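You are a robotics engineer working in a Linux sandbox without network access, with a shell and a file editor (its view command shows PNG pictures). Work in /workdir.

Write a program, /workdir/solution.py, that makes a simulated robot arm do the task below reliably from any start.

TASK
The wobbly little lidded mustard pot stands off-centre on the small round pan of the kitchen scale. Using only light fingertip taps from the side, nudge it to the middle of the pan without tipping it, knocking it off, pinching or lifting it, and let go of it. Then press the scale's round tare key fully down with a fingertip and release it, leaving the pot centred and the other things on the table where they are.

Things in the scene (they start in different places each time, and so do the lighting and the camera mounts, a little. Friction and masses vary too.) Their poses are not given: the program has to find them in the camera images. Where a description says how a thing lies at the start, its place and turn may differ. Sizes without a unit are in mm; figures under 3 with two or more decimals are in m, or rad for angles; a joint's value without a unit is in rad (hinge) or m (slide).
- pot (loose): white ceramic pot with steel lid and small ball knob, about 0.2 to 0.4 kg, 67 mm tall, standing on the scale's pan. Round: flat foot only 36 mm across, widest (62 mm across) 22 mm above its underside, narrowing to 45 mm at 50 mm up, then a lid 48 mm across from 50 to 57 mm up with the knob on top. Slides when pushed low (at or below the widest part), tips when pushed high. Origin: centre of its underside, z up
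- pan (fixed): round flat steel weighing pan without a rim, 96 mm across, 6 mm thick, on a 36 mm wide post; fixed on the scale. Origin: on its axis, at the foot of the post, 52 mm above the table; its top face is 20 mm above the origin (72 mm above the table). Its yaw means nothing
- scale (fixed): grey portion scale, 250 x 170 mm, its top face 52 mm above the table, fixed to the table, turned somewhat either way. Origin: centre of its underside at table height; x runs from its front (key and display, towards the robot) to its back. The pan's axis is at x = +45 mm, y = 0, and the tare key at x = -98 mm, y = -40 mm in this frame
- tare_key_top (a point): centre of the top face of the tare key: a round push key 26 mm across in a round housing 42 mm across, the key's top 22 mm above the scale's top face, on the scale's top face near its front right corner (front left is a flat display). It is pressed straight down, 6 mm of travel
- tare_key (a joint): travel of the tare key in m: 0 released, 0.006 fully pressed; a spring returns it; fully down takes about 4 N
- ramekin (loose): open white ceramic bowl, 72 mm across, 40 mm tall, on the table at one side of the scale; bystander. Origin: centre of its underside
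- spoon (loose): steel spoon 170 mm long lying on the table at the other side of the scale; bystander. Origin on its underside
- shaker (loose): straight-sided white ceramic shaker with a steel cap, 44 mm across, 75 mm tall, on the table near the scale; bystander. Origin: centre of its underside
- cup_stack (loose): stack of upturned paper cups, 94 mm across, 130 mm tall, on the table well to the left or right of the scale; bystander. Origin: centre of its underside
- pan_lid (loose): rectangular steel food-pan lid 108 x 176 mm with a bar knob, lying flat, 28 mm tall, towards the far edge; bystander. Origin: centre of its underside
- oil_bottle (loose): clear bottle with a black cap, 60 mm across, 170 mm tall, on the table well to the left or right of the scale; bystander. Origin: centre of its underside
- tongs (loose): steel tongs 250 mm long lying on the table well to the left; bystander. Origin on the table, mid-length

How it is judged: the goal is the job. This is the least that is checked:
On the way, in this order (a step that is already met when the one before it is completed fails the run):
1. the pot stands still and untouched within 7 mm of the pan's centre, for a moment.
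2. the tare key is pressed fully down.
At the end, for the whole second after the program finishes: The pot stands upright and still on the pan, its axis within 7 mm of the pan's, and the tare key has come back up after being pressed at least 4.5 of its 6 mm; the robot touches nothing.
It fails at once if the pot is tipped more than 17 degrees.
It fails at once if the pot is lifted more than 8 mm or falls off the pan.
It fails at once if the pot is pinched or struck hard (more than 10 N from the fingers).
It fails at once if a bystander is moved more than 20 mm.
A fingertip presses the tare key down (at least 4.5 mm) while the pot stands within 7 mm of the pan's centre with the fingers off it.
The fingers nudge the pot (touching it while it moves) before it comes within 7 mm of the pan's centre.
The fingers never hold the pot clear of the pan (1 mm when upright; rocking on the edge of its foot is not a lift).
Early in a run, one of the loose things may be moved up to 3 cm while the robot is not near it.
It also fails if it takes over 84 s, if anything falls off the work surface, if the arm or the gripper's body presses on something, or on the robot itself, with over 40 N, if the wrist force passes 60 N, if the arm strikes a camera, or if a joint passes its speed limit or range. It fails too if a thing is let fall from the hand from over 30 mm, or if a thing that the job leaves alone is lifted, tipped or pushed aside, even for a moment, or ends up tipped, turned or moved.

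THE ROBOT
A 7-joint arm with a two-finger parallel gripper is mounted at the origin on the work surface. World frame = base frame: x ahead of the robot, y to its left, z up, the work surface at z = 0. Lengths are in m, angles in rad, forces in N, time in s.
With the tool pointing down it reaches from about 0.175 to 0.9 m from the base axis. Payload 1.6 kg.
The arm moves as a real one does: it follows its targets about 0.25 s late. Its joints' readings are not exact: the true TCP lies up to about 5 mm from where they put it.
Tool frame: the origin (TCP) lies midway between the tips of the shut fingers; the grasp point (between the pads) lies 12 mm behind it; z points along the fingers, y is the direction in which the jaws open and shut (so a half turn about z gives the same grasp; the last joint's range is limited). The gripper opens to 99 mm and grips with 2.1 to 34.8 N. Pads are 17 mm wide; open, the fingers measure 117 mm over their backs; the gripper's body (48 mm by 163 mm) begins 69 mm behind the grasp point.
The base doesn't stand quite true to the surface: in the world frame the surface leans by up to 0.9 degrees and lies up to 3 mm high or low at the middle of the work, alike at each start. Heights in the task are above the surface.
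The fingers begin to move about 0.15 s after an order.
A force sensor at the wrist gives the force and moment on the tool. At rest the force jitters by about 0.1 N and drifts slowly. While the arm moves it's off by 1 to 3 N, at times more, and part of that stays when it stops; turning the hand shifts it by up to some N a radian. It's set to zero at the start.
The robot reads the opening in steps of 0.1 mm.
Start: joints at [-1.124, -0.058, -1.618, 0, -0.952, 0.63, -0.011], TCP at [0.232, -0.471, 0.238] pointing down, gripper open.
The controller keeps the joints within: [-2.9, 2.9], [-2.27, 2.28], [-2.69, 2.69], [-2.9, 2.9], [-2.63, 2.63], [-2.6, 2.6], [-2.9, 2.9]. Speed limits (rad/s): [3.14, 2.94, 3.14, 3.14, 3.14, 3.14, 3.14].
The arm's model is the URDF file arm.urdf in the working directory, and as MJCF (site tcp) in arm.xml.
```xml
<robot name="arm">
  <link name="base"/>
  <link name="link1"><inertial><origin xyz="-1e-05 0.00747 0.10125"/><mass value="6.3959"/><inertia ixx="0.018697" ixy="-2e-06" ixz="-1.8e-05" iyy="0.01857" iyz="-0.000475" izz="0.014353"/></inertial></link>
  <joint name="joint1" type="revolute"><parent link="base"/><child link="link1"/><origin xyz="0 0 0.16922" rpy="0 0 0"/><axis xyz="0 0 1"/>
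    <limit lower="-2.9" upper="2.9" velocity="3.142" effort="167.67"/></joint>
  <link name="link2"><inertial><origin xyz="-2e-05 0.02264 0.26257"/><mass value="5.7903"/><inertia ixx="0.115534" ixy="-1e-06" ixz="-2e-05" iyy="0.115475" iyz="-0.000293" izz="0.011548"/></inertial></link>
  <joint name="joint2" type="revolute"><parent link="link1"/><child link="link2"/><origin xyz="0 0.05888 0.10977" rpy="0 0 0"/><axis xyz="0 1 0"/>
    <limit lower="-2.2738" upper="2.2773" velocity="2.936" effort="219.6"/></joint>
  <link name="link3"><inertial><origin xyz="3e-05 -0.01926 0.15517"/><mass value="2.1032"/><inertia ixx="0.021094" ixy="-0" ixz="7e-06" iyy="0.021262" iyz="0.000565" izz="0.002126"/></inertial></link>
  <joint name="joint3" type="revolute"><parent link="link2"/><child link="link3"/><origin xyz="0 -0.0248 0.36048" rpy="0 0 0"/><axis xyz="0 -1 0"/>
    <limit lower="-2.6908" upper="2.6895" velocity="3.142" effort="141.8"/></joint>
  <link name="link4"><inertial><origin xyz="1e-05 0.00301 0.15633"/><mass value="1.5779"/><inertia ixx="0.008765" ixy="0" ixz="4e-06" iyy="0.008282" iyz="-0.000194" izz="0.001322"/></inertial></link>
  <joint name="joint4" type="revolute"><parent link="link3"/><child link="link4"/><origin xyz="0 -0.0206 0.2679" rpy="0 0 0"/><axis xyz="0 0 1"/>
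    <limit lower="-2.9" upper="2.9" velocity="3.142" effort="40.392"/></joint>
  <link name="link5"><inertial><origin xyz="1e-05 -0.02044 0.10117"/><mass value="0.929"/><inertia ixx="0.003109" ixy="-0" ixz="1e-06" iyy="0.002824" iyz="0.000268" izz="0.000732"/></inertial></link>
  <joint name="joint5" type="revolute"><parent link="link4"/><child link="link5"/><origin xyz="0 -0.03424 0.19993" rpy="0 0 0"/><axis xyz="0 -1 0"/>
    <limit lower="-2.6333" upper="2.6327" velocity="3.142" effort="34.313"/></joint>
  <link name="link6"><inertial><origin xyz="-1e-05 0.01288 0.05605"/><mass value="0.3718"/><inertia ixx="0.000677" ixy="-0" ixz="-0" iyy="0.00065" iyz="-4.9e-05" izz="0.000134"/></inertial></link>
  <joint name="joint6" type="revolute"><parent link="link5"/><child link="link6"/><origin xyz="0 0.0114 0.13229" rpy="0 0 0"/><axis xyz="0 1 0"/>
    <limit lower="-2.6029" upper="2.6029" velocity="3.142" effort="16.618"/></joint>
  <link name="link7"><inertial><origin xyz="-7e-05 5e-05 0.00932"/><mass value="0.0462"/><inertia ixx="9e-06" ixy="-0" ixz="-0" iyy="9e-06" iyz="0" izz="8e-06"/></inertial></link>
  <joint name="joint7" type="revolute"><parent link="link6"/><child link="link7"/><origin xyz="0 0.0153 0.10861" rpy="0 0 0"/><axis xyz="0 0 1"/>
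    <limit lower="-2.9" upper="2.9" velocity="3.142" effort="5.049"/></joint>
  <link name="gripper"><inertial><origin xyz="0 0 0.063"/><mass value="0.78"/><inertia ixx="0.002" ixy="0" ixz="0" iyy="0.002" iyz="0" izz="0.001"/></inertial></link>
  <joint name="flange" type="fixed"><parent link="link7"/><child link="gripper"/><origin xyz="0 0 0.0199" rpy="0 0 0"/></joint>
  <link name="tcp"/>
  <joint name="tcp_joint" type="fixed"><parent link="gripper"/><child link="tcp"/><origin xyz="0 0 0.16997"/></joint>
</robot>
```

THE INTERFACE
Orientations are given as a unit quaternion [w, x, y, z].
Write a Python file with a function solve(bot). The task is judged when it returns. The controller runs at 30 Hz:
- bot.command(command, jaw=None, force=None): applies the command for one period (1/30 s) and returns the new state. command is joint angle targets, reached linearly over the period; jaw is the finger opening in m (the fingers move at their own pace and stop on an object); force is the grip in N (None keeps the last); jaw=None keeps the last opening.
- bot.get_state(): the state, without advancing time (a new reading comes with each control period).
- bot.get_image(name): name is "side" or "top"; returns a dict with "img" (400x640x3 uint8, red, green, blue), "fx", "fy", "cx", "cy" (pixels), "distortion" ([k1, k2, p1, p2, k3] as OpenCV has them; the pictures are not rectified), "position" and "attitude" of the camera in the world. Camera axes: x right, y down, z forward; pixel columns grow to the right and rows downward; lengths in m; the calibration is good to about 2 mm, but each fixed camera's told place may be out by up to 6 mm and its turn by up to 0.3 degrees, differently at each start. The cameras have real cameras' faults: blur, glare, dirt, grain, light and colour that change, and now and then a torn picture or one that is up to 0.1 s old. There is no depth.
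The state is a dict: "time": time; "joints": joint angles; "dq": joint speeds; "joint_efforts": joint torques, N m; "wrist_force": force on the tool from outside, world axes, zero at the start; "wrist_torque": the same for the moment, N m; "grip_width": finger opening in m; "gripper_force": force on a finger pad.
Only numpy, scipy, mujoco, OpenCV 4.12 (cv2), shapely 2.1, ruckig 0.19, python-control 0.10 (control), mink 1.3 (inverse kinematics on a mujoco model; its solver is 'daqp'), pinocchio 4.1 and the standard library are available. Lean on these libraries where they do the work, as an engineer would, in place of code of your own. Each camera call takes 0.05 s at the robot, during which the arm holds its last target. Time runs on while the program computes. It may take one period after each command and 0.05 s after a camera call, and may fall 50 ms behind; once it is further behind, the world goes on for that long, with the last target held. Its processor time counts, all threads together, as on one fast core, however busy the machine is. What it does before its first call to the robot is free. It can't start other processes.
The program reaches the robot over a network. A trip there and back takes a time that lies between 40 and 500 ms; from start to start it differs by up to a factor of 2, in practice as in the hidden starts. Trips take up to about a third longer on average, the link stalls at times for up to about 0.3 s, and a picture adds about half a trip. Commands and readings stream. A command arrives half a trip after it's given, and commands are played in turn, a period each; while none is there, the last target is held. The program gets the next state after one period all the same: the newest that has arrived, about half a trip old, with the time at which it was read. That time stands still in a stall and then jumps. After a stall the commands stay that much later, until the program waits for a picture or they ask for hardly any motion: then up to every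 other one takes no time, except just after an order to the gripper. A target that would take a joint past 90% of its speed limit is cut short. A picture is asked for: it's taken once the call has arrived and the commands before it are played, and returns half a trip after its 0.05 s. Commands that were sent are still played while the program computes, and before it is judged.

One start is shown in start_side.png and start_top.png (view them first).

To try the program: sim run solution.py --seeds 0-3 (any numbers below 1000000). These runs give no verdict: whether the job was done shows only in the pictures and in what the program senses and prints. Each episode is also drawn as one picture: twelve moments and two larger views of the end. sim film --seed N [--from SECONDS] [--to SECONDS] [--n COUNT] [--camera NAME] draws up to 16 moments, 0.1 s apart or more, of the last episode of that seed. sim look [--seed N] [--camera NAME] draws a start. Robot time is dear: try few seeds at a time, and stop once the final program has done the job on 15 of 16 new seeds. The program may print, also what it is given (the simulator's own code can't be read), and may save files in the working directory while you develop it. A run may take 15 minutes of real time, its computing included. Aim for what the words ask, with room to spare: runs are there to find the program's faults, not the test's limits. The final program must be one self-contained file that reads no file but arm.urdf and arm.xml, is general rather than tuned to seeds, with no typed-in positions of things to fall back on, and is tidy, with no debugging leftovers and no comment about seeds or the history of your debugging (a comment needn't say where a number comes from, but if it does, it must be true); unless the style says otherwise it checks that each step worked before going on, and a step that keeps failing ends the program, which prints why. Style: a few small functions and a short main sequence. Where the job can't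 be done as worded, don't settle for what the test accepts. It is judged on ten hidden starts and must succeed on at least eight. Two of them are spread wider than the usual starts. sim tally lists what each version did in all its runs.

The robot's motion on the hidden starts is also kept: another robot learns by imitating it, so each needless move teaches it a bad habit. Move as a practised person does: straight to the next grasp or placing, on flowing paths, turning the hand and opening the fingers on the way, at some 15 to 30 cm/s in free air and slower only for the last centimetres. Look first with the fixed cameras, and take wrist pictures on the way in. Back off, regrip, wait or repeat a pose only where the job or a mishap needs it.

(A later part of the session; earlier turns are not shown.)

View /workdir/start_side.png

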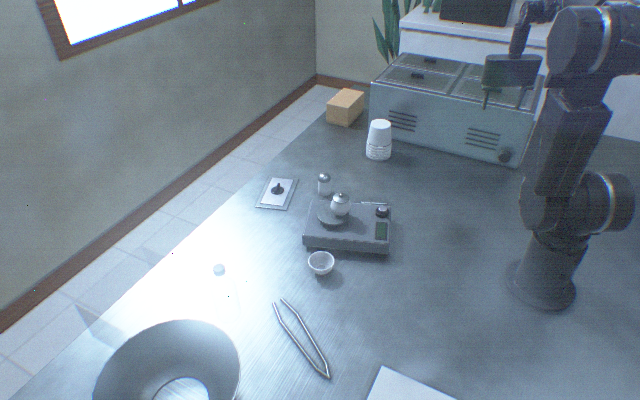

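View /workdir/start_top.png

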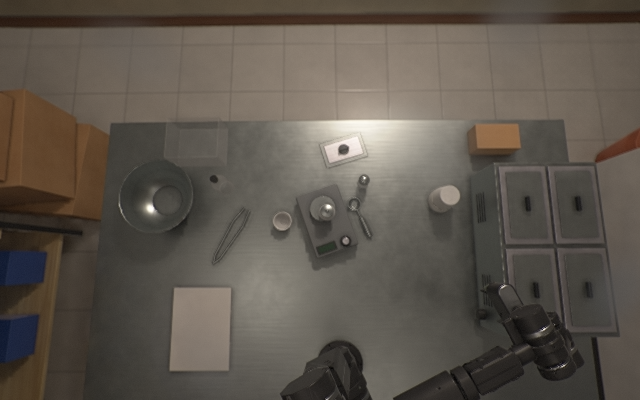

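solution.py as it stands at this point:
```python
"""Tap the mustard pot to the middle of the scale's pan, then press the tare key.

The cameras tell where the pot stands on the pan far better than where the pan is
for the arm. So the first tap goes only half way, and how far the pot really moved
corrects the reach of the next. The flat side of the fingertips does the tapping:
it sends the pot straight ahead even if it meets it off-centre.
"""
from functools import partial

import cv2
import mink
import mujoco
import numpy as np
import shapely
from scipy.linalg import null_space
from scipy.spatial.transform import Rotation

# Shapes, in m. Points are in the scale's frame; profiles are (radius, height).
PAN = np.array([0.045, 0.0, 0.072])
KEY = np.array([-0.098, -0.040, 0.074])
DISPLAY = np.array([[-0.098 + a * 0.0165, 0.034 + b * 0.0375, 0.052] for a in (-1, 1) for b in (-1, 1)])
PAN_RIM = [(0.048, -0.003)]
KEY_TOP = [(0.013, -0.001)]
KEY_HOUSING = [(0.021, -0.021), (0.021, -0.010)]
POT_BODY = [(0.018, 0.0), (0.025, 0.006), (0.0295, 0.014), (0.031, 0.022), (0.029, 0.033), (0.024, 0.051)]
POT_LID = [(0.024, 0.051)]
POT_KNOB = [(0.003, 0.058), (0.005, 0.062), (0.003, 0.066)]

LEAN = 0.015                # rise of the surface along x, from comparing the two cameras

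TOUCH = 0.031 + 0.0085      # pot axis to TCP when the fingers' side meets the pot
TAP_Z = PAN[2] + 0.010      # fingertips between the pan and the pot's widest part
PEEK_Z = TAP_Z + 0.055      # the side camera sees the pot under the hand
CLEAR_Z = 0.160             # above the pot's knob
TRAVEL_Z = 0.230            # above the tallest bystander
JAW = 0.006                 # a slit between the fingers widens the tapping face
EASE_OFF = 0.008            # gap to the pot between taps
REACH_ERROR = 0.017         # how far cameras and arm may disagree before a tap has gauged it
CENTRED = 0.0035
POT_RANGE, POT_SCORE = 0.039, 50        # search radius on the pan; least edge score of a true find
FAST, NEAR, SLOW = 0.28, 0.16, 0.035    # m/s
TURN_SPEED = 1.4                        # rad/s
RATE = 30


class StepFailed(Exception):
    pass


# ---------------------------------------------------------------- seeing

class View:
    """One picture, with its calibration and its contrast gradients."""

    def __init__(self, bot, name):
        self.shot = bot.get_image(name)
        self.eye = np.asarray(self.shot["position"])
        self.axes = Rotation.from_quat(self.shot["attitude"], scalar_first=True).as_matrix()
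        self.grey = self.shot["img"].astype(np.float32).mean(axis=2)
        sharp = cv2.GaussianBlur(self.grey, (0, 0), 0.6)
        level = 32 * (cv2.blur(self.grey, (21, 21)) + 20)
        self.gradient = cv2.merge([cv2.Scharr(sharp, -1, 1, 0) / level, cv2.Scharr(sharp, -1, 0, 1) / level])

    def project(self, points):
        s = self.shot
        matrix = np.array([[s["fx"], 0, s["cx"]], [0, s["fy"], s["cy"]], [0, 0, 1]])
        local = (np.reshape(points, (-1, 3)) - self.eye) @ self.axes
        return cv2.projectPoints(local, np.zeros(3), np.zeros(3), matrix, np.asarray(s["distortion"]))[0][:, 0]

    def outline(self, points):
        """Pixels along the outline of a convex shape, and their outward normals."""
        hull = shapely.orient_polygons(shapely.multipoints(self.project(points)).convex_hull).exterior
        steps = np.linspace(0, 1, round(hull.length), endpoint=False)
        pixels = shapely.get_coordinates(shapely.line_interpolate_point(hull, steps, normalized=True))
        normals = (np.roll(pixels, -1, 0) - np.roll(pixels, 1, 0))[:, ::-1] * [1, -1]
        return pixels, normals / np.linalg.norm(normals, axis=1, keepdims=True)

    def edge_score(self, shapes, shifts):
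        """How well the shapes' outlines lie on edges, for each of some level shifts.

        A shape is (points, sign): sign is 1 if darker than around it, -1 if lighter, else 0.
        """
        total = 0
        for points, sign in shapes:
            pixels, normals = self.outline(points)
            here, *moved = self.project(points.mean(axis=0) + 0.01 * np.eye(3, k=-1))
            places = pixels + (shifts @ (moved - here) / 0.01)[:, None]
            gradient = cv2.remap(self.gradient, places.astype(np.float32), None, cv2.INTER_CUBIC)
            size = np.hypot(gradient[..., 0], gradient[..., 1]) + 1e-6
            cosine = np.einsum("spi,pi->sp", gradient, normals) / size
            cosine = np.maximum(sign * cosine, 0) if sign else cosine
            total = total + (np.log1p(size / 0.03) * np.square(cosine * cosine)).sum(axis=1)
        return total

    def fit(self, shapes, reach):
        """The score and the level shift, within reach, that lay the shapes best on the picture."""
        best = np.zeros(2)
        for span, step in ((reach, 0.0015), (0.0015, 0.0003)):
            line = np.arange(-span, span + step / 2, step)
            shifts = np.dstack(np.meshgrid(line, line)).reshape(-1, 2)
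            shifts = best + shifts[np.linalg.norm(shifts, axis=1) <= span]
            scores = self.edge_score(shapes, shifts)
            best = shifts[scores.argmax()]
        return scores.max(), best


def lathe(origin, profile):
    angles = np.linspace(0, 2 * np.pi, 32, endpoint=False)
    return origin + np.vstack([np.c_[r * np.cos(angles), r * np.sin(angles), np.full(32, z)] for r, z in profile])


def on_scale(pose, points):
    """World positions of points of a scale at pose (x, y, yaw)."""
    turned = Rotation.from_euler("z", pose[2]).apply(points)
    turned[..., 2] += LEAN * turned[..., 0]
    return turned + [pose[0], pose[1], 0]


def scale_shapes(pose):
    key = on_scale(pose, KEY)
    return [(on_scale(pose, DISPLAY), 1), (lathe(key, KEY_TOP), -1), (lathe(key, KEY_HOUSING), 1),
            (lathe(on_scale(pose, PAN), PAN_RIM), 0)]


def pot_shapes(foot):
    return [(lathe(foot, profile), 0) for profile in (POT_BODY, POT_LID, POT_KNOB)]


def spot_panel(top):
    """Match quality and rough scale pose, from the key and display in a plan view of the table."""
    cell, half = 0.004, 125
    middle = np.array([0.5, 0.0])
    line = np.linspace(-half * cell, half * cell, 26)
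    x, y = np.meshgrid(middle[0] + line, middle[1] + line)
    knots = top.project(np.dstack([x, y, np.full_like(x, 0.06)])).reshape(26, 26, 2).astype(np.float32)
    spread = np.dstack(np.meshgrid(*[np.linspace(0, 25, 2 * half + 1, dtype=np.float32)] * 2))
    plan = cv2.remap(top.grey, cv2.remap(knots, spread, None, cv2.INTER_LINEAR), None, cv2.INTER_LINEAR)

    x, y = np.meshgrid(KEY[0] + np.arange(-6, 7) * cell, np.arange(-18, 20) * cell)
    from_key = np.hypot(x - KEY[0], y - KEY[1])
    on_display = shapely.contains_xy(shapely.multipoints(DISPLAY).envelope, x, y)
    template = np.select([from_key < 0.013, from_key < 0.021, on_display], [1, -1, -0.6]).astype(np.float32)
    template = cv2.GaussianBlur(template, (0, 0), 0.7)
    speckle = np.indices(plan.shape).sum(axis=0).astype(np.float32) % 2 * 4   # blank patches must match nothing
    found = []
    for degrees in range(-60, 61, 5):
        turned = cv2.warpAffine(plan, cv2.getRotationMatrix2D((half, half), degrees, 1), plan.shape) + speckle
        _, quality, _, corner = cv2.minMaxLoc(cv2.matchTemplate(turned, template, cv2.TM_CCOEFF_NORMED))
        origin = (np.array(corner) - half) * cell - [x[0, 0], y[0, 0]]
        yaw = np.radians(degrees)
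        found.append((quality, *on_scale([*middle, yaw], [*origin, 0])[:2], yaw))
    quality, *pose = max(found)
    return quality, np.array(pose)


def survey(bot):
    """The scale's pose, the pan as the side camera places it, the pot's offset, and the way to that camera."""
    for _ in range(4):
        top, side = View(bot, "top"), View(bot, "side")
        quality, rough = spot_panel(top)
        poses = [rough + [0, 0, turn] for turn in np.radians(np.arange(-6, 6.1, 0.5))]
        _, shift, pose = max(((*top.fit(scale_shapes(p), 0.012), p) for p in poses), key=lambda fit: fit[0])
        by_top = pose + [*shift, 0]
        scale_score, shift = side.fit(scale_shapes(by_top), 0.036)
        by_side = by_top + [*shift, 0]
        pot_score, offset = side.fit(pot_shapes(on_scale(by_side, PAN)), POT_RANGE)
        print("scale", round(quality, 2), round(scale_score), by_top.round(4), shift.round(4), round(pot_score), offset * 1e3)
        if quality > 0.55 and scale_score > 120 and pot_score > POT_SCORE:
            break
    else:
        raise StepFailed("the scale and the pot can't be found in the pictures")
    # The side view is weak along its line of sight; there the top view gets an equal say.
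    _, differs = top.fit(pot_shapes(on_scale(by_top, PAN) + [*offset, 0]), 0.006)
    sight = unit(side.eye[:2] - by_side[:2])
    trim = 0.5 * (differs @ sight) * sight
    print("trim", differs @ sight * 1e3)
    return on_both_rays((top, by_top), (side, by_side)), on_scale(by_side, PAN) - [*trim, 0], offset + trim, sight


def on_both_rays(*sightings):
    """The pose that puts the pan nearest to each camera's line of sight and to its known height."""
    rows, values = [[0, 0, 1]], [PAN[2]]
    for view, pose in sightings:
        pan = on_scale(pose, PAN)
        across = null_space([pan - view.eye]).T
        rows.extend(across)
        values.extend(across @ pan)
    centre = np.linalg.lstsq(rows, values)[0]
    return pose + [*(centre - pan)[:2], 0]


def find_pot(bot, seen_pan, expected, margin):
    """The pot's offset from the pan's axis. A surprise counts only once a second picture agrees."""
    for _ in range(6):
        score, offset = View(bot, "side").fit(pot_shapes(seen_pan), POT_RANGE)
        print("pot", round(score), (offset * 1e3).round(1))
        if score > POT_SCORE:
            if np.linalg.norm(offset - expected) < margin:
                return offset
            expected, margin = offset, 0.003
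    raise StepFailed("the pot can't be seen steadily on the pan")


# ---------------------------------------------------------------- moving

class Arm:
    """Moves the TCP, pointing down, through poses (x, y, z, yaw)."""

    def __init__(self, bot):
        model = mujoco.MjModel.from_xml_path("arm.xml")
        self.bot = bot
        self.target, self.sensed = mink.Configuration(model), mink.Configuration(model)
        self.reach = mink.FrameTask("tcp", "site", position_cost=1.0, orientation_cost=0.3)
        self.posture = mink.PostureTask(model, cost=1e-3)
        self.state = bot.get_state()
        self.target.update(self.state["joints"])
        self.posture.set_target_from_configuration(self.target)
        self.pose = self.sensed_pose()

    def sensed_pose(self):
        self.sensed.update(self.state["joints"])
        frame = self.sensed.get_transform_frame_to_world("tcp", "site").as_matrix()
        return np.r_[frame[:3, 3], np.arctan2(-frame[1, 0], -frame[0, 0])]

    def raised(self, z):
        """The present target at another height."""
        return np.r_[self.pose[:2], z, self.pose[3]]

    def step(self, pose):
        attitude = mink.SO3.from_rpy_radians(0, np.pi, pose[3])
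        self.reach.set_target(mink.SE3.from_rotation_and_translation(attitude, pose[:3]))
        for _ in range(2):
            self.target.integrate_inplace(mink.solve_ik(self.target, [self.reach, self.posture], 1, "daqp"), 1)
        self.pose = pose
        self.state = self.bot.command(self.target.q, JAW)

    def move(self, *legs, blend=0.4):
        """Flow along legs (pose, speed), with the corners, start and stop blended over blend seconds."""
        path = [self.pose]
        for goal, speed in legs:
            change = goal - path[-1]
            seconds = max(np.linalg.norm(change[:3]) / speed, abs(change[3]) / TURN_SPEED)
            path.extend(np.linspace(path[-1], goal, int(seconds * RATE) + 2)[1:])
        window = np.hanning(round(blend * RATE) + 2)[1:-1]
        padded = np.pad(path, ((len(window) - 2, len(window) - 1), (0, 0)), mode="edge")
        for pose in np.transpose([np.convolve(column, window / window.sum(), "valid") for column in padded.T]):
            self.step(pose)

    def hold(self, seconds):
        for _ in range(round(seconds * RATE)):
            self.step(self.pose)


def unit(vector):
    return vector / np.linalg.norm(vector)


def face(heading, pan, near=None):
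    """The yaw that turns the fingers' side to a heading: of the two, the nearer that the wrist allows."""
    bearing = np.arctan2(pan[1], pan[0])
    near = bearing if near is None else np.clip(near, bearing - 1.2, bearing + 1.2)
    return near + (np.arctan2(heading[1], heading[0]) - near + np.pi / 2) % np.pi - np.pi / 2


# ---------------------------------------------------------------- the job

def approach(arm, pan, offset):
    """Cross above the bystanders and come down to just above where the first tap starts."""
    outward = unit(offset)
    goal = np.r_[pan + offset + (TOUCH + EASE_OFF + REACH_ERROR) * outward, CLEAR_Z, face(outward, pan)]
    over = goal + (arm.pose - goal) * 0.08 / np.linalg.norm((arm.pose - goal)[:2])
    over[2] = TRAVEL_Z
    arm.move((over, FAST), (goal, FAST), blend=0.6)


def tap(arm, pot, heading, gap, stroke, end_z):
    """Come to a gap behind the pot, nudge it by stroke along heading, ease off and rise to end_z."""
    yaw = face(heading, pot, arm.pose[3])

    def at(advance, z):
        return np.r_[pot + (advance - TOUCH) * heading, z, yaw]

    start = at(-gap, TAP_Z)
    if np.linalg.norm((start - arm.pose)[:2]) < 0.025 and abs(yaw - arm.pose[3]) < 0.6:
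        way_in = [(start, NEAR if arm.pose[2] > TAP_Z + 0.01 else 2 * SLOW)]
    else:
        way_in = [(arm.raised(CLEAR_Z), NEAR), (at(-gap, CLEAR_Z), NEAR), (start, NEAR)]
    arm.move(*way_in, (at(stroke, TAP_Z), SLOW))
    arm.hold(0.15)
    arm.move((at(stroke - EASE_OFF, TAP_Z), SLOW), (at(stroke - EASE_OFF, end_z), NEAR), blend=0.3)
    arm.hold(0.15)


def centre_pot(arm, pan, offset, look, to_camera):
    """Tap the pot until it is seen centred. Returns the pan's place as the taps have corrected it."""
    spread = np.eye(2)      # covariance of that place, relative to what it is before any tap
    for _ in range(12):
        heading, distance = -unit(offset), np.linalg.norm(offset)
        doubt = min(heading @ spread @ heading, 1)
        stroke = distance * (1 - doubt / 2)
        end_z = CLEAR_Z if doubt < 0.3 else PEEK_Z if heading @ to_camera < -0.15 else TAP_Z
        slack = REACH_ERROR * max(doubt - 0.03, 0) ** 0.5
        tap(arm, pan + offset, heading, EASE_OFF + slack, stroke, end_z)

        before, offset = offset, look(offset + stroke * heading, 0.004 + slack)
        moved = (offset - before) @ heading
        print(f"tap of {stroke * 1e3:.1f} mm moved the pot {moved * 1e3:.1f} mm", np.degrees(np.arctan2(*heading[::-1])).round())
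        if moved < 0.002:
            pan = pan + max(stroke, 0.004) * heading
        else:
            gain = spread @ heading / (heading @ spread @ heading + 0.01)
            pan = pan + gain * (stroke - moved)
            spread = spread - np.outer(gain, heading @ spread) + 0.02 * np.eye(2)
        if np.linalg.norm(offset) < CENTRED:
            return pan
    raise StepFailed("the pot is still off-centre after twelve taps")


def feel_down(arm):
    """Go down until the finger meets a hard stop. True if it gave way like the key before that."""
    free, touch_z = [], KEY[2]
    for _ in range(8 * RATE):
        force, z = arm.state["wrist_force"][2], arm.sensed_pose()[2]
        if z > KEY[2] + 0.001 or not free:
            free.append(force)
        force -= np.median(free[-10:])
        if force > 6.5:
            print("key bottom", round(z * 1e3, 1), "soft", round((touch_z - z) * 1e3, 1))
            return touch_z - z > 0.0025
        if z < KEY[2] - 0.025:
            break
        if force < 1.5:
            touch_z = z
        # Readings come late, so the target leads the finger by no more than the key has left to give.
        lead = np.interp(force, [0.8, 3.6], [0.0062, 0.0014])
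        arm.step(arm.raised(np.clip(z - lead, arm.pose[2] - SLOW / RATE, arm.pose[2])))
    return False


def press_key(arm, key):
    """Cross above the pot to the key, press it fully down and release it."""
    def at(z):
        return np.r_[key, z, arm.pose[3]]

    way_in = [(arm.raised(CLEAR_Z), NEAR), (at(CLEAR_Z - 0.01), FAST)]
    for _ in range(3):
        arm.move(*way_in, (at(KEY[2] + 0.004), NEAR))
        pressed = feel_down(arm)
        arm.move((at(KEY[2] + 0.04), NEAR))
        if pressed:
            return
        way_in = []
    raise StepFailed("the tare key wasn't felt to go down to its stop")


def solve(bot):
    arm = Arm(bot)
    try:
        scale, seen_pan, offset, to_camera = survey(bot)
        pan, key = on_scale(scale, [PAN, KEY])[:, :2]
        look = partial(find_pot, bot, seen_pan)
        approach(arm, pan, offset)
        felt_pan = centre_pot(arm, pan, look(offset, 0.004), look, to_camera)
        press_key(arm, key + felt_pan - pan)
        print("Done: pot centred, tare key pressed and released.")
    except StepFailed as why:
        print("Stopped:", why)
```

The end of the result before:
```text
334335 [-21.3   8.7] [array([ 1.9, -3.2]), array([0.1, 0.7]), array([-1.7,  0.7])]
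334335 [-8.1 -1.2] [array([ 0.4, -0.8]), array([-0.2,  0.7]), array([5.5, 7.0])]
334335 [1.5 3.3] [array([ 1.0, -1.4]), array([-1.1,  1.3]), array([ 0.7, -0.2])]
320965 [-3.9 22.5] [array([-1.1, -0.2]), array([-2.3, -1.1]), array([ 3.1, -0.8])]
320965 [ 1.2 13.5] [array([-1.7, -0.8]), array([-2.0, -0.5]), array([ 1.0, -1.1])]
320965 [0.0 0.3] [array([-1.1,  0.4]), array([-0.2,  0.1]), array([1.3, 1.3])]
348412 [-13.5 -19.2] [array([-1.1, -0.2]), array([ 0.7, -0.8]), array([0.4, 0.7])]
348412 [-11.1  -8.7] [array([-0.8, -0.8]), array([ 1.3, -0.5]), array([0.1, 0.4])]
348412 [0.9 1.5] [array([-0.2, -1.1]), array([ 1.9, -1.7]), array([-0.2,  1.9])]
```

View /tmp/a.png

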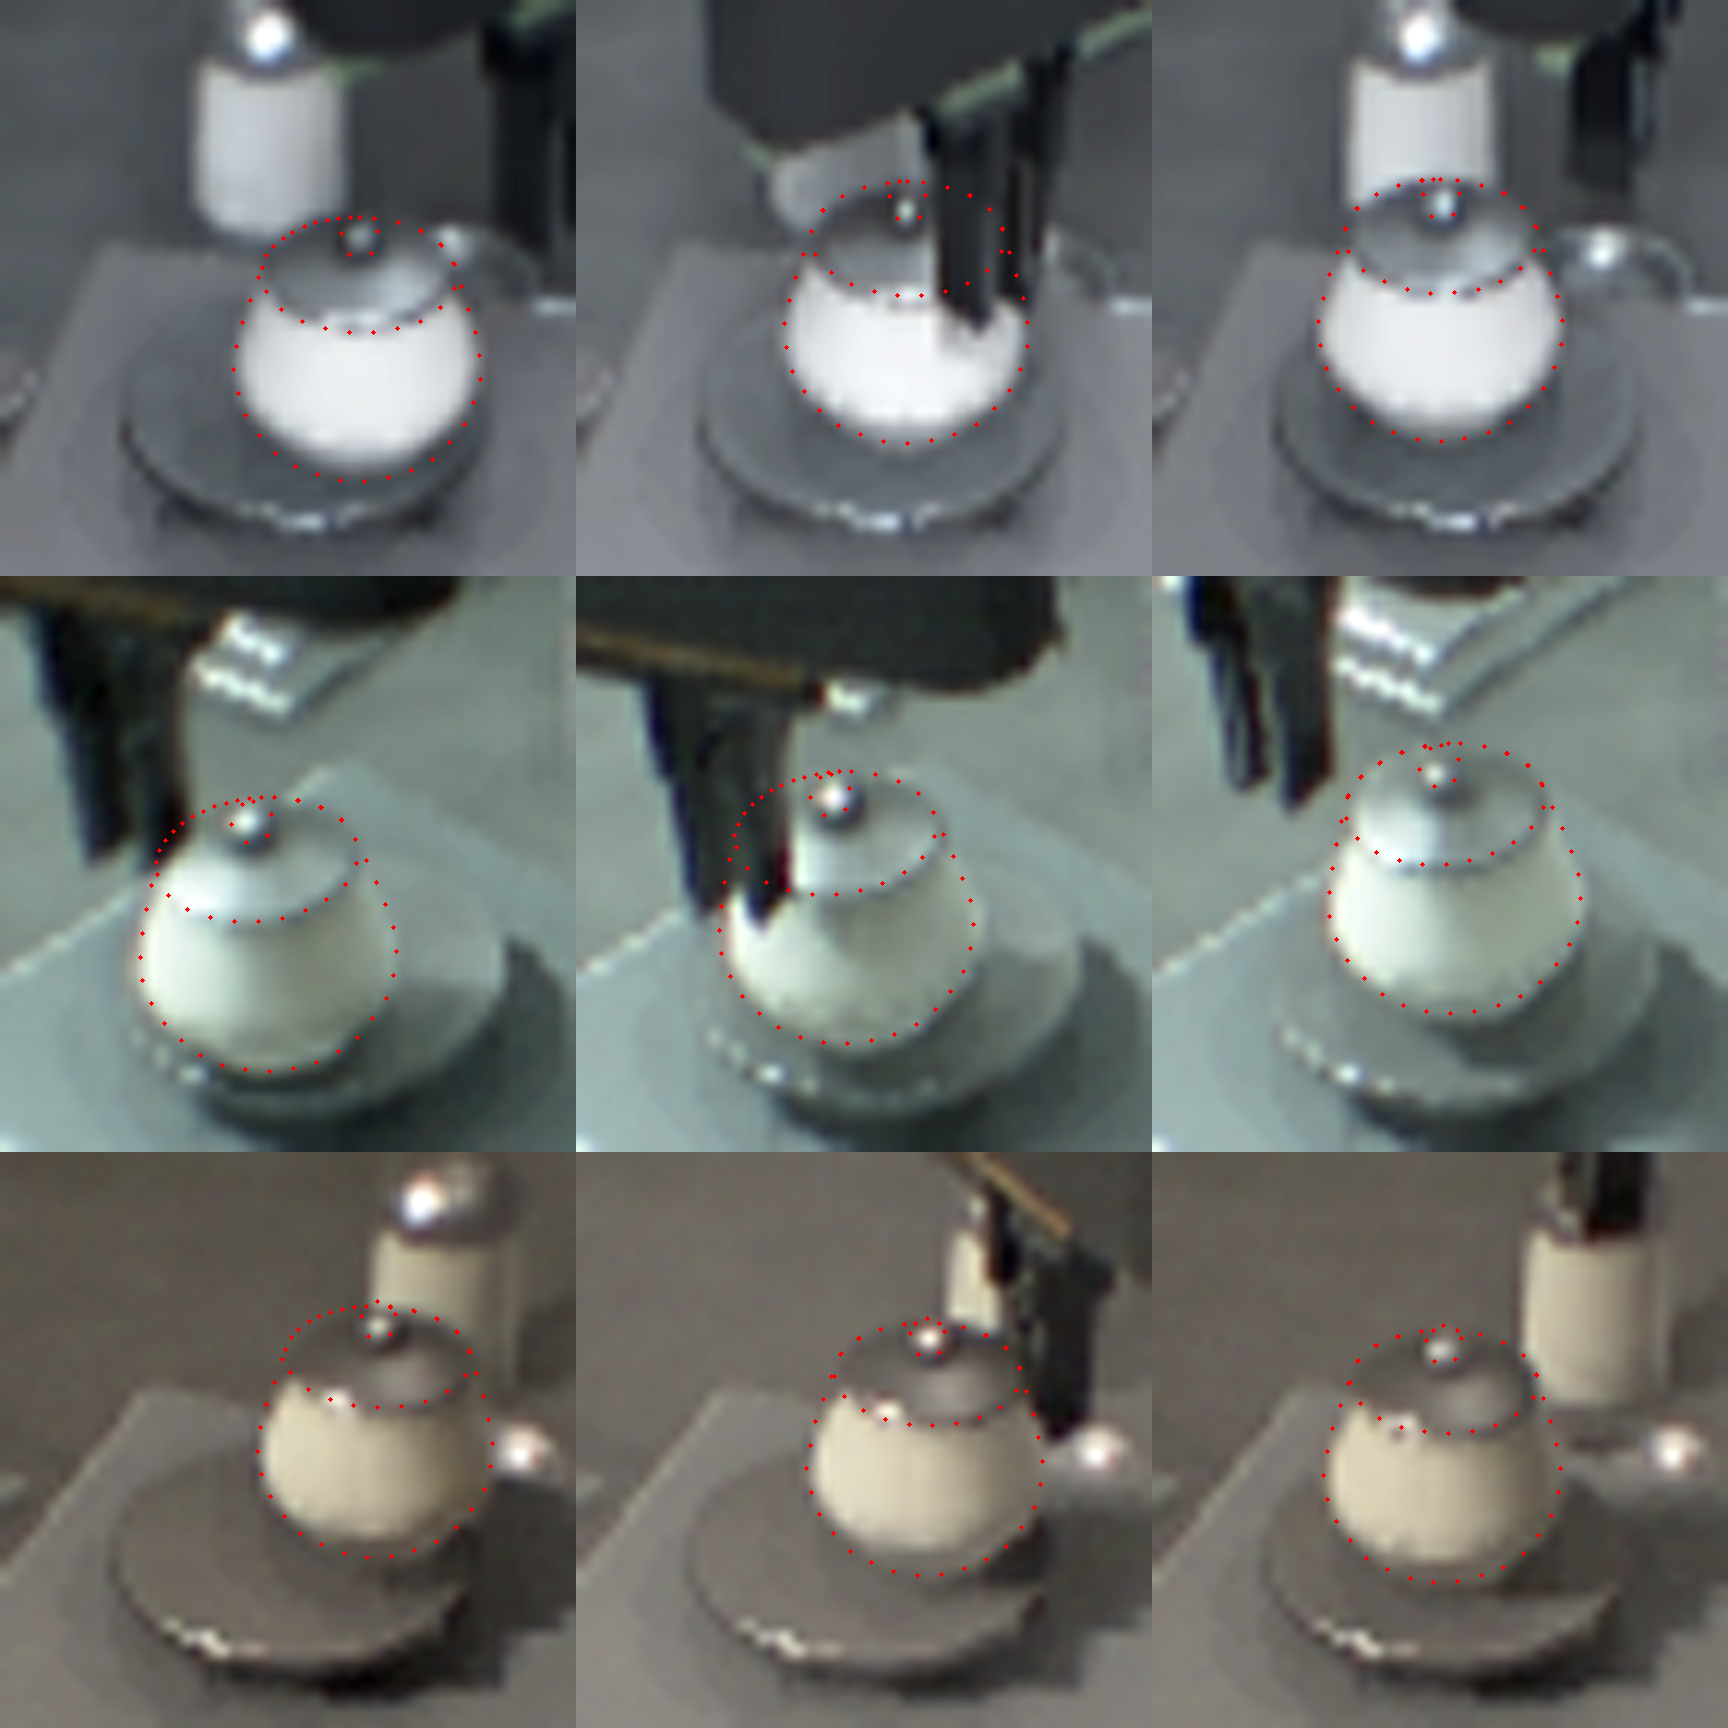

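```bash
cd /workdir; cat > dev/prof.py <<'E'
import sys,pickle,glob,io,contextlib,os; sys.path[:0]=['.','dev']
import numpy as np, cv2, solution as S
np.set_printoptions(suppress=True,linewidth=200,precision=2,floatmode='fixed')
class B:
    def __init__(s,*I): s.I={n:im for n,im,_ in I}
    def get_image(s,n): return s.I[n]
sets=[pickle.load(open(f,'rb'))[1] for f in sorted(glob.glob('data/run_*'))]
seen={tuple(I[0][1]['position']) for I in sets}
for f in sorted(glob.glob('data/cap_*')):
    o=pickle.load(open(f,'rb'))
    if tuple(o[0]['position']) not in seen: sets.append([(x['name'],x,0) for x in o[:2]])
D=[]
for I in sets:
    b=B(*I[:2]); top,side=S.View(b,'top'),S.View(b,'side')
    with contextlib.redirect_stdout(io.StringIO()): sc,_,_,u=S.survey(b)
    pt=S.on_scale(sc+[*top.fit(S.scale_shapes(sc),.035)[1],0],S.PAN); ps=S.on_scale(sc+[*side.fit(S.scale_shapes(sc),.035)[1],0],S.PAN)
    V=[S.View(B(x),'side') for x in I if x[0]=='side']; O=[v.fit(S.pot_shapes(ps),.039)[1] for v in V]
    D.append((V,O,ps,top.fit(S.pot_shapes(pt+[*O[0],0]),.006)[1]+O[0],u))
def ev(name,body,lid,knob,w=(1,1,1)):
    sc=[];rep=[];tp=[]
    for V,O,ps,ot,u in D:
        r=[v.fit([(S.lathe(ps+[*o,0],np.array(p)/1e3),0) for p,k in zip((body,lid,knob),w) for _ in range(k)],.006) for v,o in zip(V,O)]
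        sc+=[x[0] for x in r]; e=[x[1]+o for x,o in zip(r,O)]; tp.append((ot-e[0])@u)
        if len(e)>2: rep+=[e[0]-e[1],e[-1]-e[-2]]
    print(name,round(np.mean(sc),1),'repeat',np.sqrt(np.mean(np.square(rep),0))*1e3,'top',np.array([np.mean(tp),np.std(tp)])*1e3)
K=[(3,58),(5,62),(3,66)]
for a,b,top in[(25,29.5,29),(24,29,29),(23,28,29),(22,27,29),(23,28,28),(23,28,30),(21.5,26.5,28)]:
  for lz in(50,51,52):
    ev((a,b,top,lz),[(18,0),(a,6),(b,14),(31,22),(top,33),(24,lz)],[(24,lz)],K)
ev('narrow',[(17,0),(23,6),(28,14),(30,22),(28,33),(23,51)],[(23.5,51)],K)
for w in[(1,0,0),(1,0,1),(2,1,1),(1,1,2),(1,1,0)]: ev(w,[(18,0),(23,6),(28,14),(31,22),(29,33),(24,51)],[(24,51)],K,w)
E
OMP_NUM_THREADS=1 python dev/prof.py
```

```text
(25, 29.5, 29, 50) 133.3 repeat [0.69 0.96] top [2.35 1.87]
(25, 29.5, 29, 51) 132.7 repeat [0.47 0.76] top [1.62 1.81]
(25, 29.5, 29, 52) 131.1 repeat [0.43 0.75] top [0.96 1.75]
(24, 29, 29, 50) 134.3 repeat [0.63 0.89] top [2.08 1.86]
(24, 29, 29, 51) 134.0 repeat [0.65 0.90] top [1.42 1.79]
(24, 29, 29, 52) 132.9 repeat [0.37 0.77] top [0.67 1.83]
(23, 28, 29, 50) 134.0 repeat [0.62 0.84] top [1.80 1.88]
(23, 28, 29, 51) 134.2 repeat [0.59 0.87] top [1.15 1.77]
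(23, 28, 29, 52) 133.3 repeat [0.30 0.68] top [0.35 1.69]
(22, 27, 29, 50) 132.9 repeat [0.45 0.79] top [1.61 1.96]
(22, 27, 29, 51) 133.4 repeat [0.61 0.96] top [0.99 1.87]
(22, 27, 29, 52) 132.9 repeat [0.64 0.82] top [0.14 1.70]
(23, 28, 28, 50) 134.2 repeat [0.66 0.95] top [1.92 1.96]
(23, 28, 28, 51) 134.4 repeat [0.68 0.90] top [1.20 1.78]
(23, 28, 28, 52) 133.5 repeat [0.32 0.64] top [0.49 1.74]
(23, 28, 30, 50) 133.1 repeat [0.62 1.00] top [1.70 1.97]
(23, 28, 30, 51) 133.5 repeat [0.55 0.91] top [1.06 1.85]
(23, 28, 30, 52) 132.6 repeat [0.84 0.70] top [0.34 1.77]
(21.5, 26.5, 28, 50) 132.4 repeat [0.70 1.03] top [1.61 1.98]
(21.5, 26.5, 28, 51) 132.9 repeat [0.61 1.00] top [0.90 1.82]
(21.5, 26.5, 28, 52) 132.4 repeat [0.86 0.84] top [0.10 1.72]
narrow 132.6 repeat [0.76 0.87] top [1.42 1.82]
(1, 0, 0) 89.4 repeat [0.46 0.60] top [1.31 1.97]
(1, 0, 1) 101.7 repeat [0.39 0.58] top [1.33 2.18]
(2, 1, 1) 222.9 repeat [0.71 0.80] top [1.15 1.82]
(1, 1, 2) 147.5 repeat [0.42 0.76] top [1.11 1.84]
(1, 1, 0) 122.1 repeat [0.99 1.28] top [0.99 1.90]
```

```bash
cd /workdir; python - <<'E'
import re
s=open('solution.py').read()
s=s.replace("(0.025, 0.006), (0.0295, 0.014), (0.031, 0.022), (0.029, 0.033), (0.024, 0.051)]","(0.023, 0.006), (0.028, 0.014), (0.031, 0.022), (0.028, 0.033), (0.024, 0.052)]").replace("POT_LID = [(0.024, 0.051)]","POT_LID = [(0.024, 0.052)]")
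s=re.sub(r"PEEK_Z = .*\n","",s).replace("# above the pot's knob","# above the pot's knob, and out of the side camera's way")
s=s.replace("CENTRED = 0.0035","CENTRED = 0.004")
s=re.sub(r' *print\("(scale|trim|pot|key bottom)".*\n','',s)
a=s.index("        end_z = CLEAR_Z if"); b=s.index("def feel_down")
s=s[:a]+'''        slack = REACH_ERROR * max(doubt - 0.03, 0) ** 0.5
        gauging, blocks_view = doubt > 0.3, heading @ to_camera < -0.15
        tap(arm, pan + offset, heading, EASE_OFF + slack, stroke, TAP_Z if gauging and not blocks_view else CLEAR_Z)

        seen = look(offset + stroke * heading, 0.004 + slack)
        moved = (seen - offset) @ heading
        print(f"Tap: the pot moved {moved * 1e3:.1f} mm and is {np.linalg.norm(seen) * 1e3:.1f} mm off centre.")
        if moved < 0.002:
            pan = pan + max(stroke, 0.004) * heading
        else:
            gain = spread @ heading / (heading @ spread @ heading + 0.01)
            pan = pan + gain * (stroke - moved)
            spread = spread - np.outer(gain, heading @ spread) + 0.02 * np.eye(2)
        if np.linalg.norm(seen) < CENTRED:
            return pan
        # The pot tends to run straight, so a swerve seen after a gauging tap is half put down to noise.
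        offset = (seen + offset + moved * heading) / 2 if gauging else seen
    raise StepFailed("the pot is still off-centre after twelve taps")


'''+s[b:]
s=s.replace("""    _, differs = top.fit(pot_shapes(on_scale(by_top, PAN) + [*offset, 0]), 0.006)
    sight = unit(side.eye[:2] - by_side[:2])
    trim = 0.5 * (differs @ sight) * sight
    return on_both_rays((top, by_top), (side, by_side)), on_scale(by_side, PAN) - [*trim, 0], offset + trim, sight
""","""    _, difference = top.fit(pot_shapes(on_scale(by_top, PAN) + [*offset, 0]), 0.005)
    to_camera = unit(side.eye[:2] - by_side[:2])
    trim = 0.5 * (difference @ to_camera) * to_camera
    scale = on_both_rays((top, by_top), (side, by_side))
    return scale, on_scale(by_side, PAN) - [*trim, 0], offset + trim, to_camera
""")
open('solution.py','w').write(s)
E
cat > dev/fake.py <<'E'
import sys,io,contextlib; sys.path[:0]=['.']
import numpy as np, solution as S
rng=np.random.default_rng(0); out=[]
for k in range(60):
    pan=np.array([rng.uniform(.48,.78),rng.uniform(-.3,.3)]); a=rng.uniform(0,6.28); err=rng.normal(0,.006,2); true=pan+err
    pot=true+rng.uniform(.016,.03)*np.array([np.cos(a),np.sin(a)]); Q=[]; E=[0]; land=[0]; n=[0]
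    class Bot:
        def get_state(s): return dict(joints=np.array([-1.124,-.058,-1.618,0,-.952,.63,-.011]))
        def command(s,q,j):
            global pot
            Q.append(q.copy()); arm.state=dict(joints=q); p=arm.sensed_pose(); E[0]=max(E[0],np.linalg.norm(p[:3]-arm.pose[:3]))
            Rm=np.array([[np.cos(p[3]),-np.sin(p[3])],[np.sin(p[3]),np.cos(p[3])]]); l=(pot-p[:2])@Rm; v=l-np.clip(l,[-.0085,-.009],[.0085,.009]); d=np.linalg.norm(v)
            if p[2]<.094 and d<.031: land[0]=max(land[0],.031-d); pot=pot+Rm@v/d*(.031-d)
            elif .094<=p[2]<.135 and d<.025: land[0]=1
            return arm.state
    arm=S.Arm(Bot())
    def look(e,m): n[0]+=1; return pot-true+rng.normal(0,.001,2)
    o=pot-true; S.approach(arm,pan,o)
    with contextlib.redirect_stdout(io.StringIO()): S.centre_pot(arm,pan,o,look,np.array([-.45,.89]))
    Q=np.array(Q); out.append((n[0],np.linalg.norm(pot-true)*1e3,E[0]*1e3,np.abs(np.diff(Q,axis=0)).max()*30,np.abs(Q[:,6]).max(),land[0]*1e3,np.hypot(*pan)))
out=np.array(out); np.set_printoptions(suppress=True,precision=2); print('taps,err,ik,qd,q7,step,r\n',out.max(0),out.mean(0),np.bincount(out[:,0].astype(int))); print(out[np.argsort(-out[:,3])[:4]])
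E
python dev/fake.py; cat solution.py
```

```text
taps,err,ik,qd,q7,step,r
 [4.   3.83 0.02 1.43 1.67 1.17 0.8 ] [1.97 1.08 0.   0.68 0.8  1.15 0.65] [ 0  7 49  3  1]
[[3.   1.7  0.   1.43 1.39 1.16 0.57]
 [4.   0.94 0.   1.28 1.26 1.14 0.54]
 [2.   0.84 0.   1.05 1.67 1.15 0.54]
 [2.   0.15 0.   0.99 1.54 1.15 0.66]]
"""Tap the mustard pot to the middle of the scale's pan, then press the tare key.

The cameras tell where the pot stands on the pan far better than where the pan is
for the arm. So the first tap goes only half way, and how far the pot really moved
corrects the reach of the next. The flat side of the fingertips does the tapping:
it sends the pot straight ahead even if it meets it off-centre.
"""
from functools import partial

import cv2
import mink
import mujoco
import numpy as np
import shapely
from scipy.linalg import null_space
from scipy.spatial.transform import Rotation

# Shapes, in m. Points are in the scale's frame; profiles are (radius, height).
PAN = np.array([0.045, 0.0, 0.072])
KEY = np.array([-0.098, -0.040, 0.074])
DISPLAY = np.array([[-0.098 + a * 0.0165, 0.034 + b * 0.0375, 0.052] for a in (-1, 1) for b in (-1, 1)])
PAN_RIM = [(0.048, -0.003)]
KEY_TOP = [(0.013, -0.001)]
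KEY_HOUSING = [(0.021, -0.021), (0.021, -0.010)]
POT_BODY = [(0.018, 0.0), (0.023, 0.006), (0.028, 0.014), (0.031, 0.022), (0.028, 0.033), (0.024, 0.052)]
POT_LID = [(0.024, 0.052)]
POT_KNOB = [(0.003, 0.058), (0.005, 0.062), (0.003, 0.066)]

LEAN = 0.015                # rise of the surface along x, from comparing the two cameras

TOUCH = 0.031 + 0.0085      # pot axis to TCP when the fingers' side meets the pot
TAP_Z = PAN[2] + 0.010      # fingertips between the pan and the pot's widest part
CLEAR_Z = 0.160             # above the pot's knob, and out of the side camera's way
TRAVEL_Z = 0.230            # above the tallest bystander
JAW = 0.006                 # a slit between the fingers widens the tapping face
EASE_OFF = 0.008            # gap to the pot between taps
REACH_ERROR = 0.017         # how far cameras and arm may disagree before a tap has gauged it
CENTRED = 0.004
POT_RANGE, POT_SCORE = 0.039, 50        # search radius on the pan; least edge score of a true find
FAST, NEAR, SLOW = 0.28, 0.16, 0.035    # m/s
TURN_SPEED = 1.4                        # rad/s
RATE = 30


class StepFailed(Exception):
    pass


# ---------------------------------------------------------------- seeing

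class View:
    """One picture, with its calibration and its contrast gradients."""

    def __init__(self, bot, name):
        self.shot = bot.get_image(name)
        self.eye = np.asarray(self.shot["position"])
        self.axes = Rotation.from_quat(self.shot["attitude"], scalar_first=True).as_matrix()
        self.grey = self.shot["img"].astype(np.float32).mean(axis=2)
        sharp = cv2.GaussianBlur(self.grey, (0, 0), 0.6)
        level = 32 * (cv2.blur(self.grey, (21, 21)) + 20)
        self.gradient = cv2.merge([cv2.Scharr(sharp, -1, 1, 0) / level, cv2.Scharr(sharp, -1, 0, 1) / level])

    def project(self, points):
        s = self.shot
        matrix = np.array([[s["fx"], 0, s["cx"]], [0, s["fy"], s["cy"]], [0, 0, 1]])
        local = (np.reshape(points, (-1, 3)) - self.eye) @ self.axes
        return cv2.projectPoints(local, np.zeros(3), np.zeros(3), matrix, np.asarray(s["distortion"]))[0][:, 0]

    def outline(self, points):
        """Pixels along the outline of a convex shape, and their outward normals."""
        hull = shapely.orient_polygons(shapely.multipoints(self.project(points)).convex_hull).exterior
        steps = np.linspace(0, 1, round(hull.length), endpoint=False)
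        pixels = shapely.get_coordinates(shapely.line_interpolate_point(hull, steps, normalized=True))
        normals = (np.roll(pixels, -1, 0) - np.roll(pixels, 1, 0))[:, ::-1] * [1, -1]
        return pixels, normals / np.linalg.norm(normals, axis=1, keepdims=True)

    def edge_score(self, shapes, shifts):
        """How well the shapes' outlines lie on edges, for each of some level shifts.

        A shape is (points, sign): sign is 1 if darker than around it, -1 if lighter, else 0.
        """
        total = 0
        for points, sign in shapes:
            pixels, normals = self.outline(points)
            here, *moved = self.project(points.mean(axis=0) + 0.01 * np.eye(3, k=-1))
            places = pixels + (shifts @ (moved - here) / 0.01)[:, None]
            gradient = cv2.remap(self.gradient, places.astype(np.float32), None, cv2.INTER_CUBIC)
            size = np.hypot(gradient[..., 0], gradient[..., 1]) + 1e-6
            cosine = np.einsum("spi,pi->sp", gradient, normals) / size
            cosine = np.maximum(sign * cosine, 0) if sign else cosine
            total = total + (np.log1p(size / 0.03) * np.square(cosine * cosine)).sum(axis=1)
        return total

    def fit(self, shapes, reach):
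        """The score and the level shift, within reach, that lay the shapes best on the picture."""
        best = np.zeros(2)
        for span, step in ((reach, 0.0015), (0.0015, 0.0003)):
            line = np.arange(-span, span + step / 2, step)
            shifts = np.dstack(np.meshgrid(line, line)).reshape(-1, 2)
            shifts = best + shifts[np.linalg.norm(shifts, axis=1) <= span]
            scores = self.edge_score(shapes, shifts)
            best = shifts[scores.argmax()]
        return scores.max(), best


def lathe(origin, profile):
    angles = np.linspace(0, 2 * np.pi, 32, endpoint=False)
    return origin + np.vstack([np.c_[r * np.cos(angles), r * np.sin(angles), np.full(32, z)] for r, z in profile])


def on_scale(pose, points):
    """World positions of points of a scale at pose (x, y, yaw)."""
    turned = Rotation.from_euler("z", pose[2]).apply(points)
    turned[..., 2] += LEAN * turned[..., 0]
    return turned + [pose[0], pose[1], 0]


def scale_shapes(pose):
    key = on_scale(pose, KEY)
    return [(on_scale(pose, DISPLAY), 1), (lathe(key, KEY_TOP), -1), (lathe(key, KEY_HOUSING), 1),
            (lathe(on_scale(pose, PAN), PAN_RIM), 0)]


def pot_shapes(foot):
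    return [(lathe(foot, profile), 0) for profile in (POT_BODY, POT_LID, POT_KNOB)]


def spot_panel(top):
    """Match quality and rough scale pose, from the key and display in a plan view of the table."""
    cell, half = 0.004, 125
    middle = np.array([0.5, 0.0])
    line = np.linspace(-half * cell, half * cell, 26)
    x, y = np.meshgrid(middle[0] + line, middle[1] + line)
    knots = top.project(np.dstack([x, y, np.full_like(x, 0.06)])).reshape(26, 26, 2).astype(np.float32)
    spread = np.dstack(np.meshgrid(*[np.linspace(0, 25, 2 * half + 1, dtype=np.float32)] * 2))
    plan = cv2.remap(top.grey, cv2.remap(knots, spread, None, cv2.INTER_LINEAR), None, cv2.INTER_LINEAR)

    x, y = np.meshgrid(KEY[0] + np.arange(-6, 7) * cell, np.arange(-18, 20) * cell)
    from_key = np.hypot(x - KEY[0], y - KEY[1])
    on_display = shapely.contains_xy(shapely.multipoints(DISPLAY).envelope, x, y)
    template = np.select([from_key < 0.013, from_key < 0.021, on_display], [1, -1, -0.6]).astype(np.float32)
    template = cv2.GaussianBlur(template, (0, 0), 0.7)
    speckle = np.indices(plan.shape).sum(axis=0).astype(np.float32) % 2 * 4   # blank patches must match nothing
    found = []
    for degrees in range(-60, 61, 5):
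        turned = cv2.warpAffine(plan, cv2.getRotationMatrix2D((half, half), degrees, 1), plan.shape) + speckle
        _, quality, _, corner = cv2.minMaxLoc(cv2.matchTemplate(turned, template, cv2.TM_CCOEFF_NORMED))
        origin = (np.array(corner) - half) * cell - [x[0, 0], y[0, 0]]
        yaw = np.radians(degrees)
        found.append((quality, *on_scale([*middle, yaw], [*origin, 0])[:2], yaw))
    quality, *pose = max(found)
    return quality, np.array(pose)


def survey(bot):
    """The scale's pose, the pan as the side camera places it, the pot's offset, and the way to that camera."""
    for _ in range(4):
        top, side = View(bot, "top"), View(bot, "side")
        quality, rough = spot_panel(top)
        poses = [rough + [0, 0, turn] for turn in np.radians(np.arange(-6, 6.1, 0.5))]
        _, shift, pose = max(((*top.fit(scale_shapes(p), 0.012), p) for p in poses), key=lambda fit: fit[0])
        by_top = pose + [*shift, 0]
        scale_score, shift = side.fit(scale_shapes(by_top), 0.036)
        by_side = by_top + [*shift, 0]
        pot_score, offset = side.fit(pot_shapes(on_scale(by_side, PAN)), POT_RANGE)
        if quality > 0.55 and scale_score > 120 and pot_score > POT_SCORE:
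            break
    else:
        raise StepFailed("the scale and the pot can't be found in the pictures")
    # The side view is weak along its line of sight; there the top view gets an equal say.
    _, difference = top.fit(pot_shapes(on_scale(by_top, PAN) + [*offset, 0]), 0.005)
    to_camera = unit(side.eye[:2] - by_side[:2])
    trim = 0.5 * (difference @ to_camera) * to_camera
    scale = on_both_rays((top, by_top), (side, by_side))
    return scale, on_scale(by_side, PAN) - [*trim, 0], offset + trim, to_camera


def on_both_rays(*sightings):
    """The pose that puts the pan nearest to each camera's line of sight and to its known height."""
    rows, values = [[0, 0, 1]], [PAN[2]]
    for view, pose in sightings:
        pan = on_scale(pose, PAN)
        across = null_space([pan - view.eye]).T
        rows.extend(across)
        values.extend(across @ pan)
    centre = np.linalg.lstsq(rows, values)[0]
    return pose + [*(centre - pan)[:2], 0]


def find_pot(bot, seen_pan, expected, margin):
    """The pot's offset from the pan's axis. A surprise counts only once a second picture agrees."""
    for _ in range(6):
        score, offset = View(bot, "side").fit(pot_shapes(seen_pan), POT_RANGE)
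        if score > POT_SCORE:
            if np.linalg.norm(offset - expected) < margin:
                return offset
            expected, margin = offset, 0.003
    raise StepFailed("the pot can't be seen steadily on the pan")


# ---------------------------------------------------------------- moving

class Arm:
    """Moves the TCP, pointing down, through poses (x, y, z, yaw)."""

    def __init__(self, bot):
        model = mujoco.MjModel.from_xml_path("arm.xml")
        self.bot = bot
        self.target, self.sensed = mink.Configuration(model), mink.Configuration(model)
        self.reach = mink.FrameTask("tcp", "site", position_cost=1.0, orientation_cost=0.3)
        self.posture = mink.PostureTask(model, cost=1e-3)
        self.state = bot.get_state()
        self.target.update(self.state["joints"])
        self.posture.set_target_from_configuration(self.target)
        self.pose = self.sensed_pose()

    def sensed_pose(self):
        self.sensed.update(self.state["joints"])
        frame = self.sensed.get_transform_frame_to_world("tcp", "site").as_matrix()
        return np.r_[frame[:3, 3], np.arctan2(-frame[1, 0], -frame[0, 0])]

    def raised(self, z):
        """The present target at another height."""
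        return np.r_[self.pose[:2], z, self.pose[3]]

    def step(self, pose):
        attitude = mink.SO3.from_rpy_radians(0, np.pi, pose[3])
        self.reach.set_target(mink.SE3.from_rotation_and_translation(attitude, pose[:3]))
        for _ in range(2):
            self.target.integrate_inplace(mink.solve_ik(self.target, [self.reach, self.posture], 1, "daqp"), 1)
        self.pose = pose
        self.state = self.bot.command(self.target.q, JAW)

    def move(self, *legs, blend=0.4):
        """Flow along legs (pose, speed), with the corners, start and stop blended over blend seconds."""
        path = [self.pose]
        for goal, speed in legs:
            change = goal - path[-1]
            seconds = max(np.linalg.norm(change[:3]) / speed, abs(change[3]) / TURN_SPEED)
            path.extend(np.linspace(path[-1], goal, int(seconds * RATE) + 2)[1:])
        window = np.hanning(round(blend * RATE) + 2)[1:-1]
        padded = np.pad(path, ((len(window) - 2, len(window) - 1), (0, 0)), mode="edge")
        for pose in np.transpose([np.convolve(column, window / window.sum(), "valid") for column in padded.T]):
            self.step(pose)

    def hold(self, seconds):
        for _ in range(round(seconds * RATE)):
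            self.step(self.pose)


def unit(vector):
    return vector / np.linalg.norm(vector)


def face(heading, pan, near=None):
    """The yaw that turns the fingers' side to a heading: of the two, the nearer that the wrist allows."""
    bearing = np.arctan2(pan[1], pan[0])
    near = bearing if near is None else np.clip(near, bearing - 1.2, bearing + 1.2)
    return near + (np.arctan2(heading[1], heading[0]) - near + np.pi / 2) % np.pi - np.pi / 2


# ---------------------------------------------------------------- the job

def approach(arm, pan, offset):
    """Cross above the bystanders and come down to just above where the first tap starts."""
    outward = unit(offset)
    goal = np.r_[pan + offset + (TOUCH + EASE_OFF + REACH_ERROR) * outward, CLEAR_Z, face(outward, pan)]
    over = goal + (arm.pose - goal) * 0.08 / np.linalg.norm((arm.pose - goal)[:2])
    over[2] = TRAVEL_Z
    arm.move((over, FAST), (goal, FAST), blend=0.6)


def tap(arm, pot, heading, gap, stroke, end_z):
    """Come to a gap behind the pot, nudge it by stroke along heading, ease off and rise to end_z."""
    yaw = face(heading, pot, arm.pose[3])

    def at(advance, z):
        return np.r_[pot + (advance - TOUCH) * heading, z, yaw]

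    start = at(-gap, TAP_Z)
    if np.linalg.norm((start - arm.pose)[:2]) < 0.025 and abs(yaw - arm.pose[3]) < 0.6:
        way_in = [(start, NEAR if arm.pose[2] > TAP_Z + 0.01 else 2 * SLOW)]
    else:
        way_in = [(arm.raised(CLEAR_Z), NEAR), (at(-gap, CLEAR_Z), NEAR), (start, NEAR)]
    arm.move(*way_in, (at(stroke, TAP_Z), SLOW))
    arm.hold(0.15)
    arm.move((at(stroke - EASE_OFF, TAP_Z), SLOW), (at(stroke - EASE_OFF, end_z), NEAR), blend=0.3)
    arm.hold(0.15)


def centre_pot(arm, pan, offset, look, to_camera):
    """Tap the pot until it is seen centred. Returns the pan's place as the taps have corrected it."""
    spread = np.eye(2)      # covariance of that place, relative to what it is before any tap
    for _ in range(12):
        heading, distance = -unit(offset), np.linalg.norm(offset)
        doubt = min(heading @ spread @ heading, 1)
        stroke = distance * (1 - doubt / 2)
        slack = REACH_ERROR * max(doubt - 0.03, 0) ** 0.5
        gauging, blocks_view = doubt > 0.3, heading @ to_camera < -0.15
        tap(arm, pan + offset, heading, EASE_OFF + slack, stroke, TAP_Z if gauging and not blocks_view else CLEAR_Z)

        seen = look(offset + stroke * heading, 0.004 + slack)
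        moved = (seen - offset) @ heading
        print(f"Tap: the pot moved {moved * 1e3:.1f} mm and is {np.linalg.norm(seen) * 1e3:.1f} mm off centre.")
        if moved < 0.002:
            pan = pan + max(stroke, 0.004) * heading
        else:
            gain = spread @ heading / (heading @ spread @ heading + 0.01)
            pan = pan + gain * (stroke - moved)
            spread = spread - np.outer(gain, heading @ spread) + 0.02 * np.eye(2)
        if np.linalg.norm(seen) < CENTRED:
            return pan
        # The pot tends to run straight, so a swerve seen after a gauging tap is half put down to noise.
        offset = (seen + offset + moved * heading) / 2 if gauging else seen
    raise StepFailed("the pot is still off-centre after twelve taps")


def feel_down(arm):
    """Go down until the finger meets a hard stop. True if it gave way like the key before that."""
    free, touch_z = [], KEY[2]
    for _ in range(8 * RATE):
        force, z = arm.state["wrist_force"][2], arm.sensed_pose()[2]
        if z > KEY[2] + 0.001 or not free:
            free.append(force)
        force -= np.median(free[-10:])
        if force > 6.5:
            return touch_z - z > 0.0025
        if z < KEY[2] - 0.025:
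            break
        if force < 1.5:
            touch_z = z
        # Readings come late, so the target leads the finger by no more than the key has left to give.
        lead = np.interp(force, [0.8, 3.6], [0.0062, 0.0014])
        arm.step(arm.raised(np.clip(z - lead, arm.pose[2] - SLOW / RATE, arm.pose[2])))
    return False


def press_key(arm, key):
    """Cross above the pot to the key, press it fully down and release it."""
    def at(z):
        return np.r_[key, z, arm.pose[3]]

    way_in = [(arm.raised(CLEAR_Z), NEAR), (at(CLEAR_Z - 0.01), FAST)]
    for _ in range(3):
        arm.move(*way_in, (at(KEY[2] + 0.004), NEAR))
        pressed = feel_down(arm)
        arm.move((at(KEY[2] + 0.04), NEAR))
        if pressed:
            return
        way_in = []
    raise StepFailed("the tare key wasn't felt to go down to its stop")


def solve(bot):
    arm = Arm(bot)
    try:
        scale, seen_pan, offset, to_camera = survey(bot)
        pan, key = on_scale(scale, [PAN, KEY])[:, :2]
        look = partial(find_pot, bot, seen_pan)
        approach(arm, pan, offset)
        felt_pan = centre_pot(arm, pan, look(offset, 0.004), look, to_camera)
        press_key(arm, key + felt_pan - pan)
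        print("Done: pot centred, tare key pressed and released.")
    except StepFailed as why:
        print("Stopped:", why)
```

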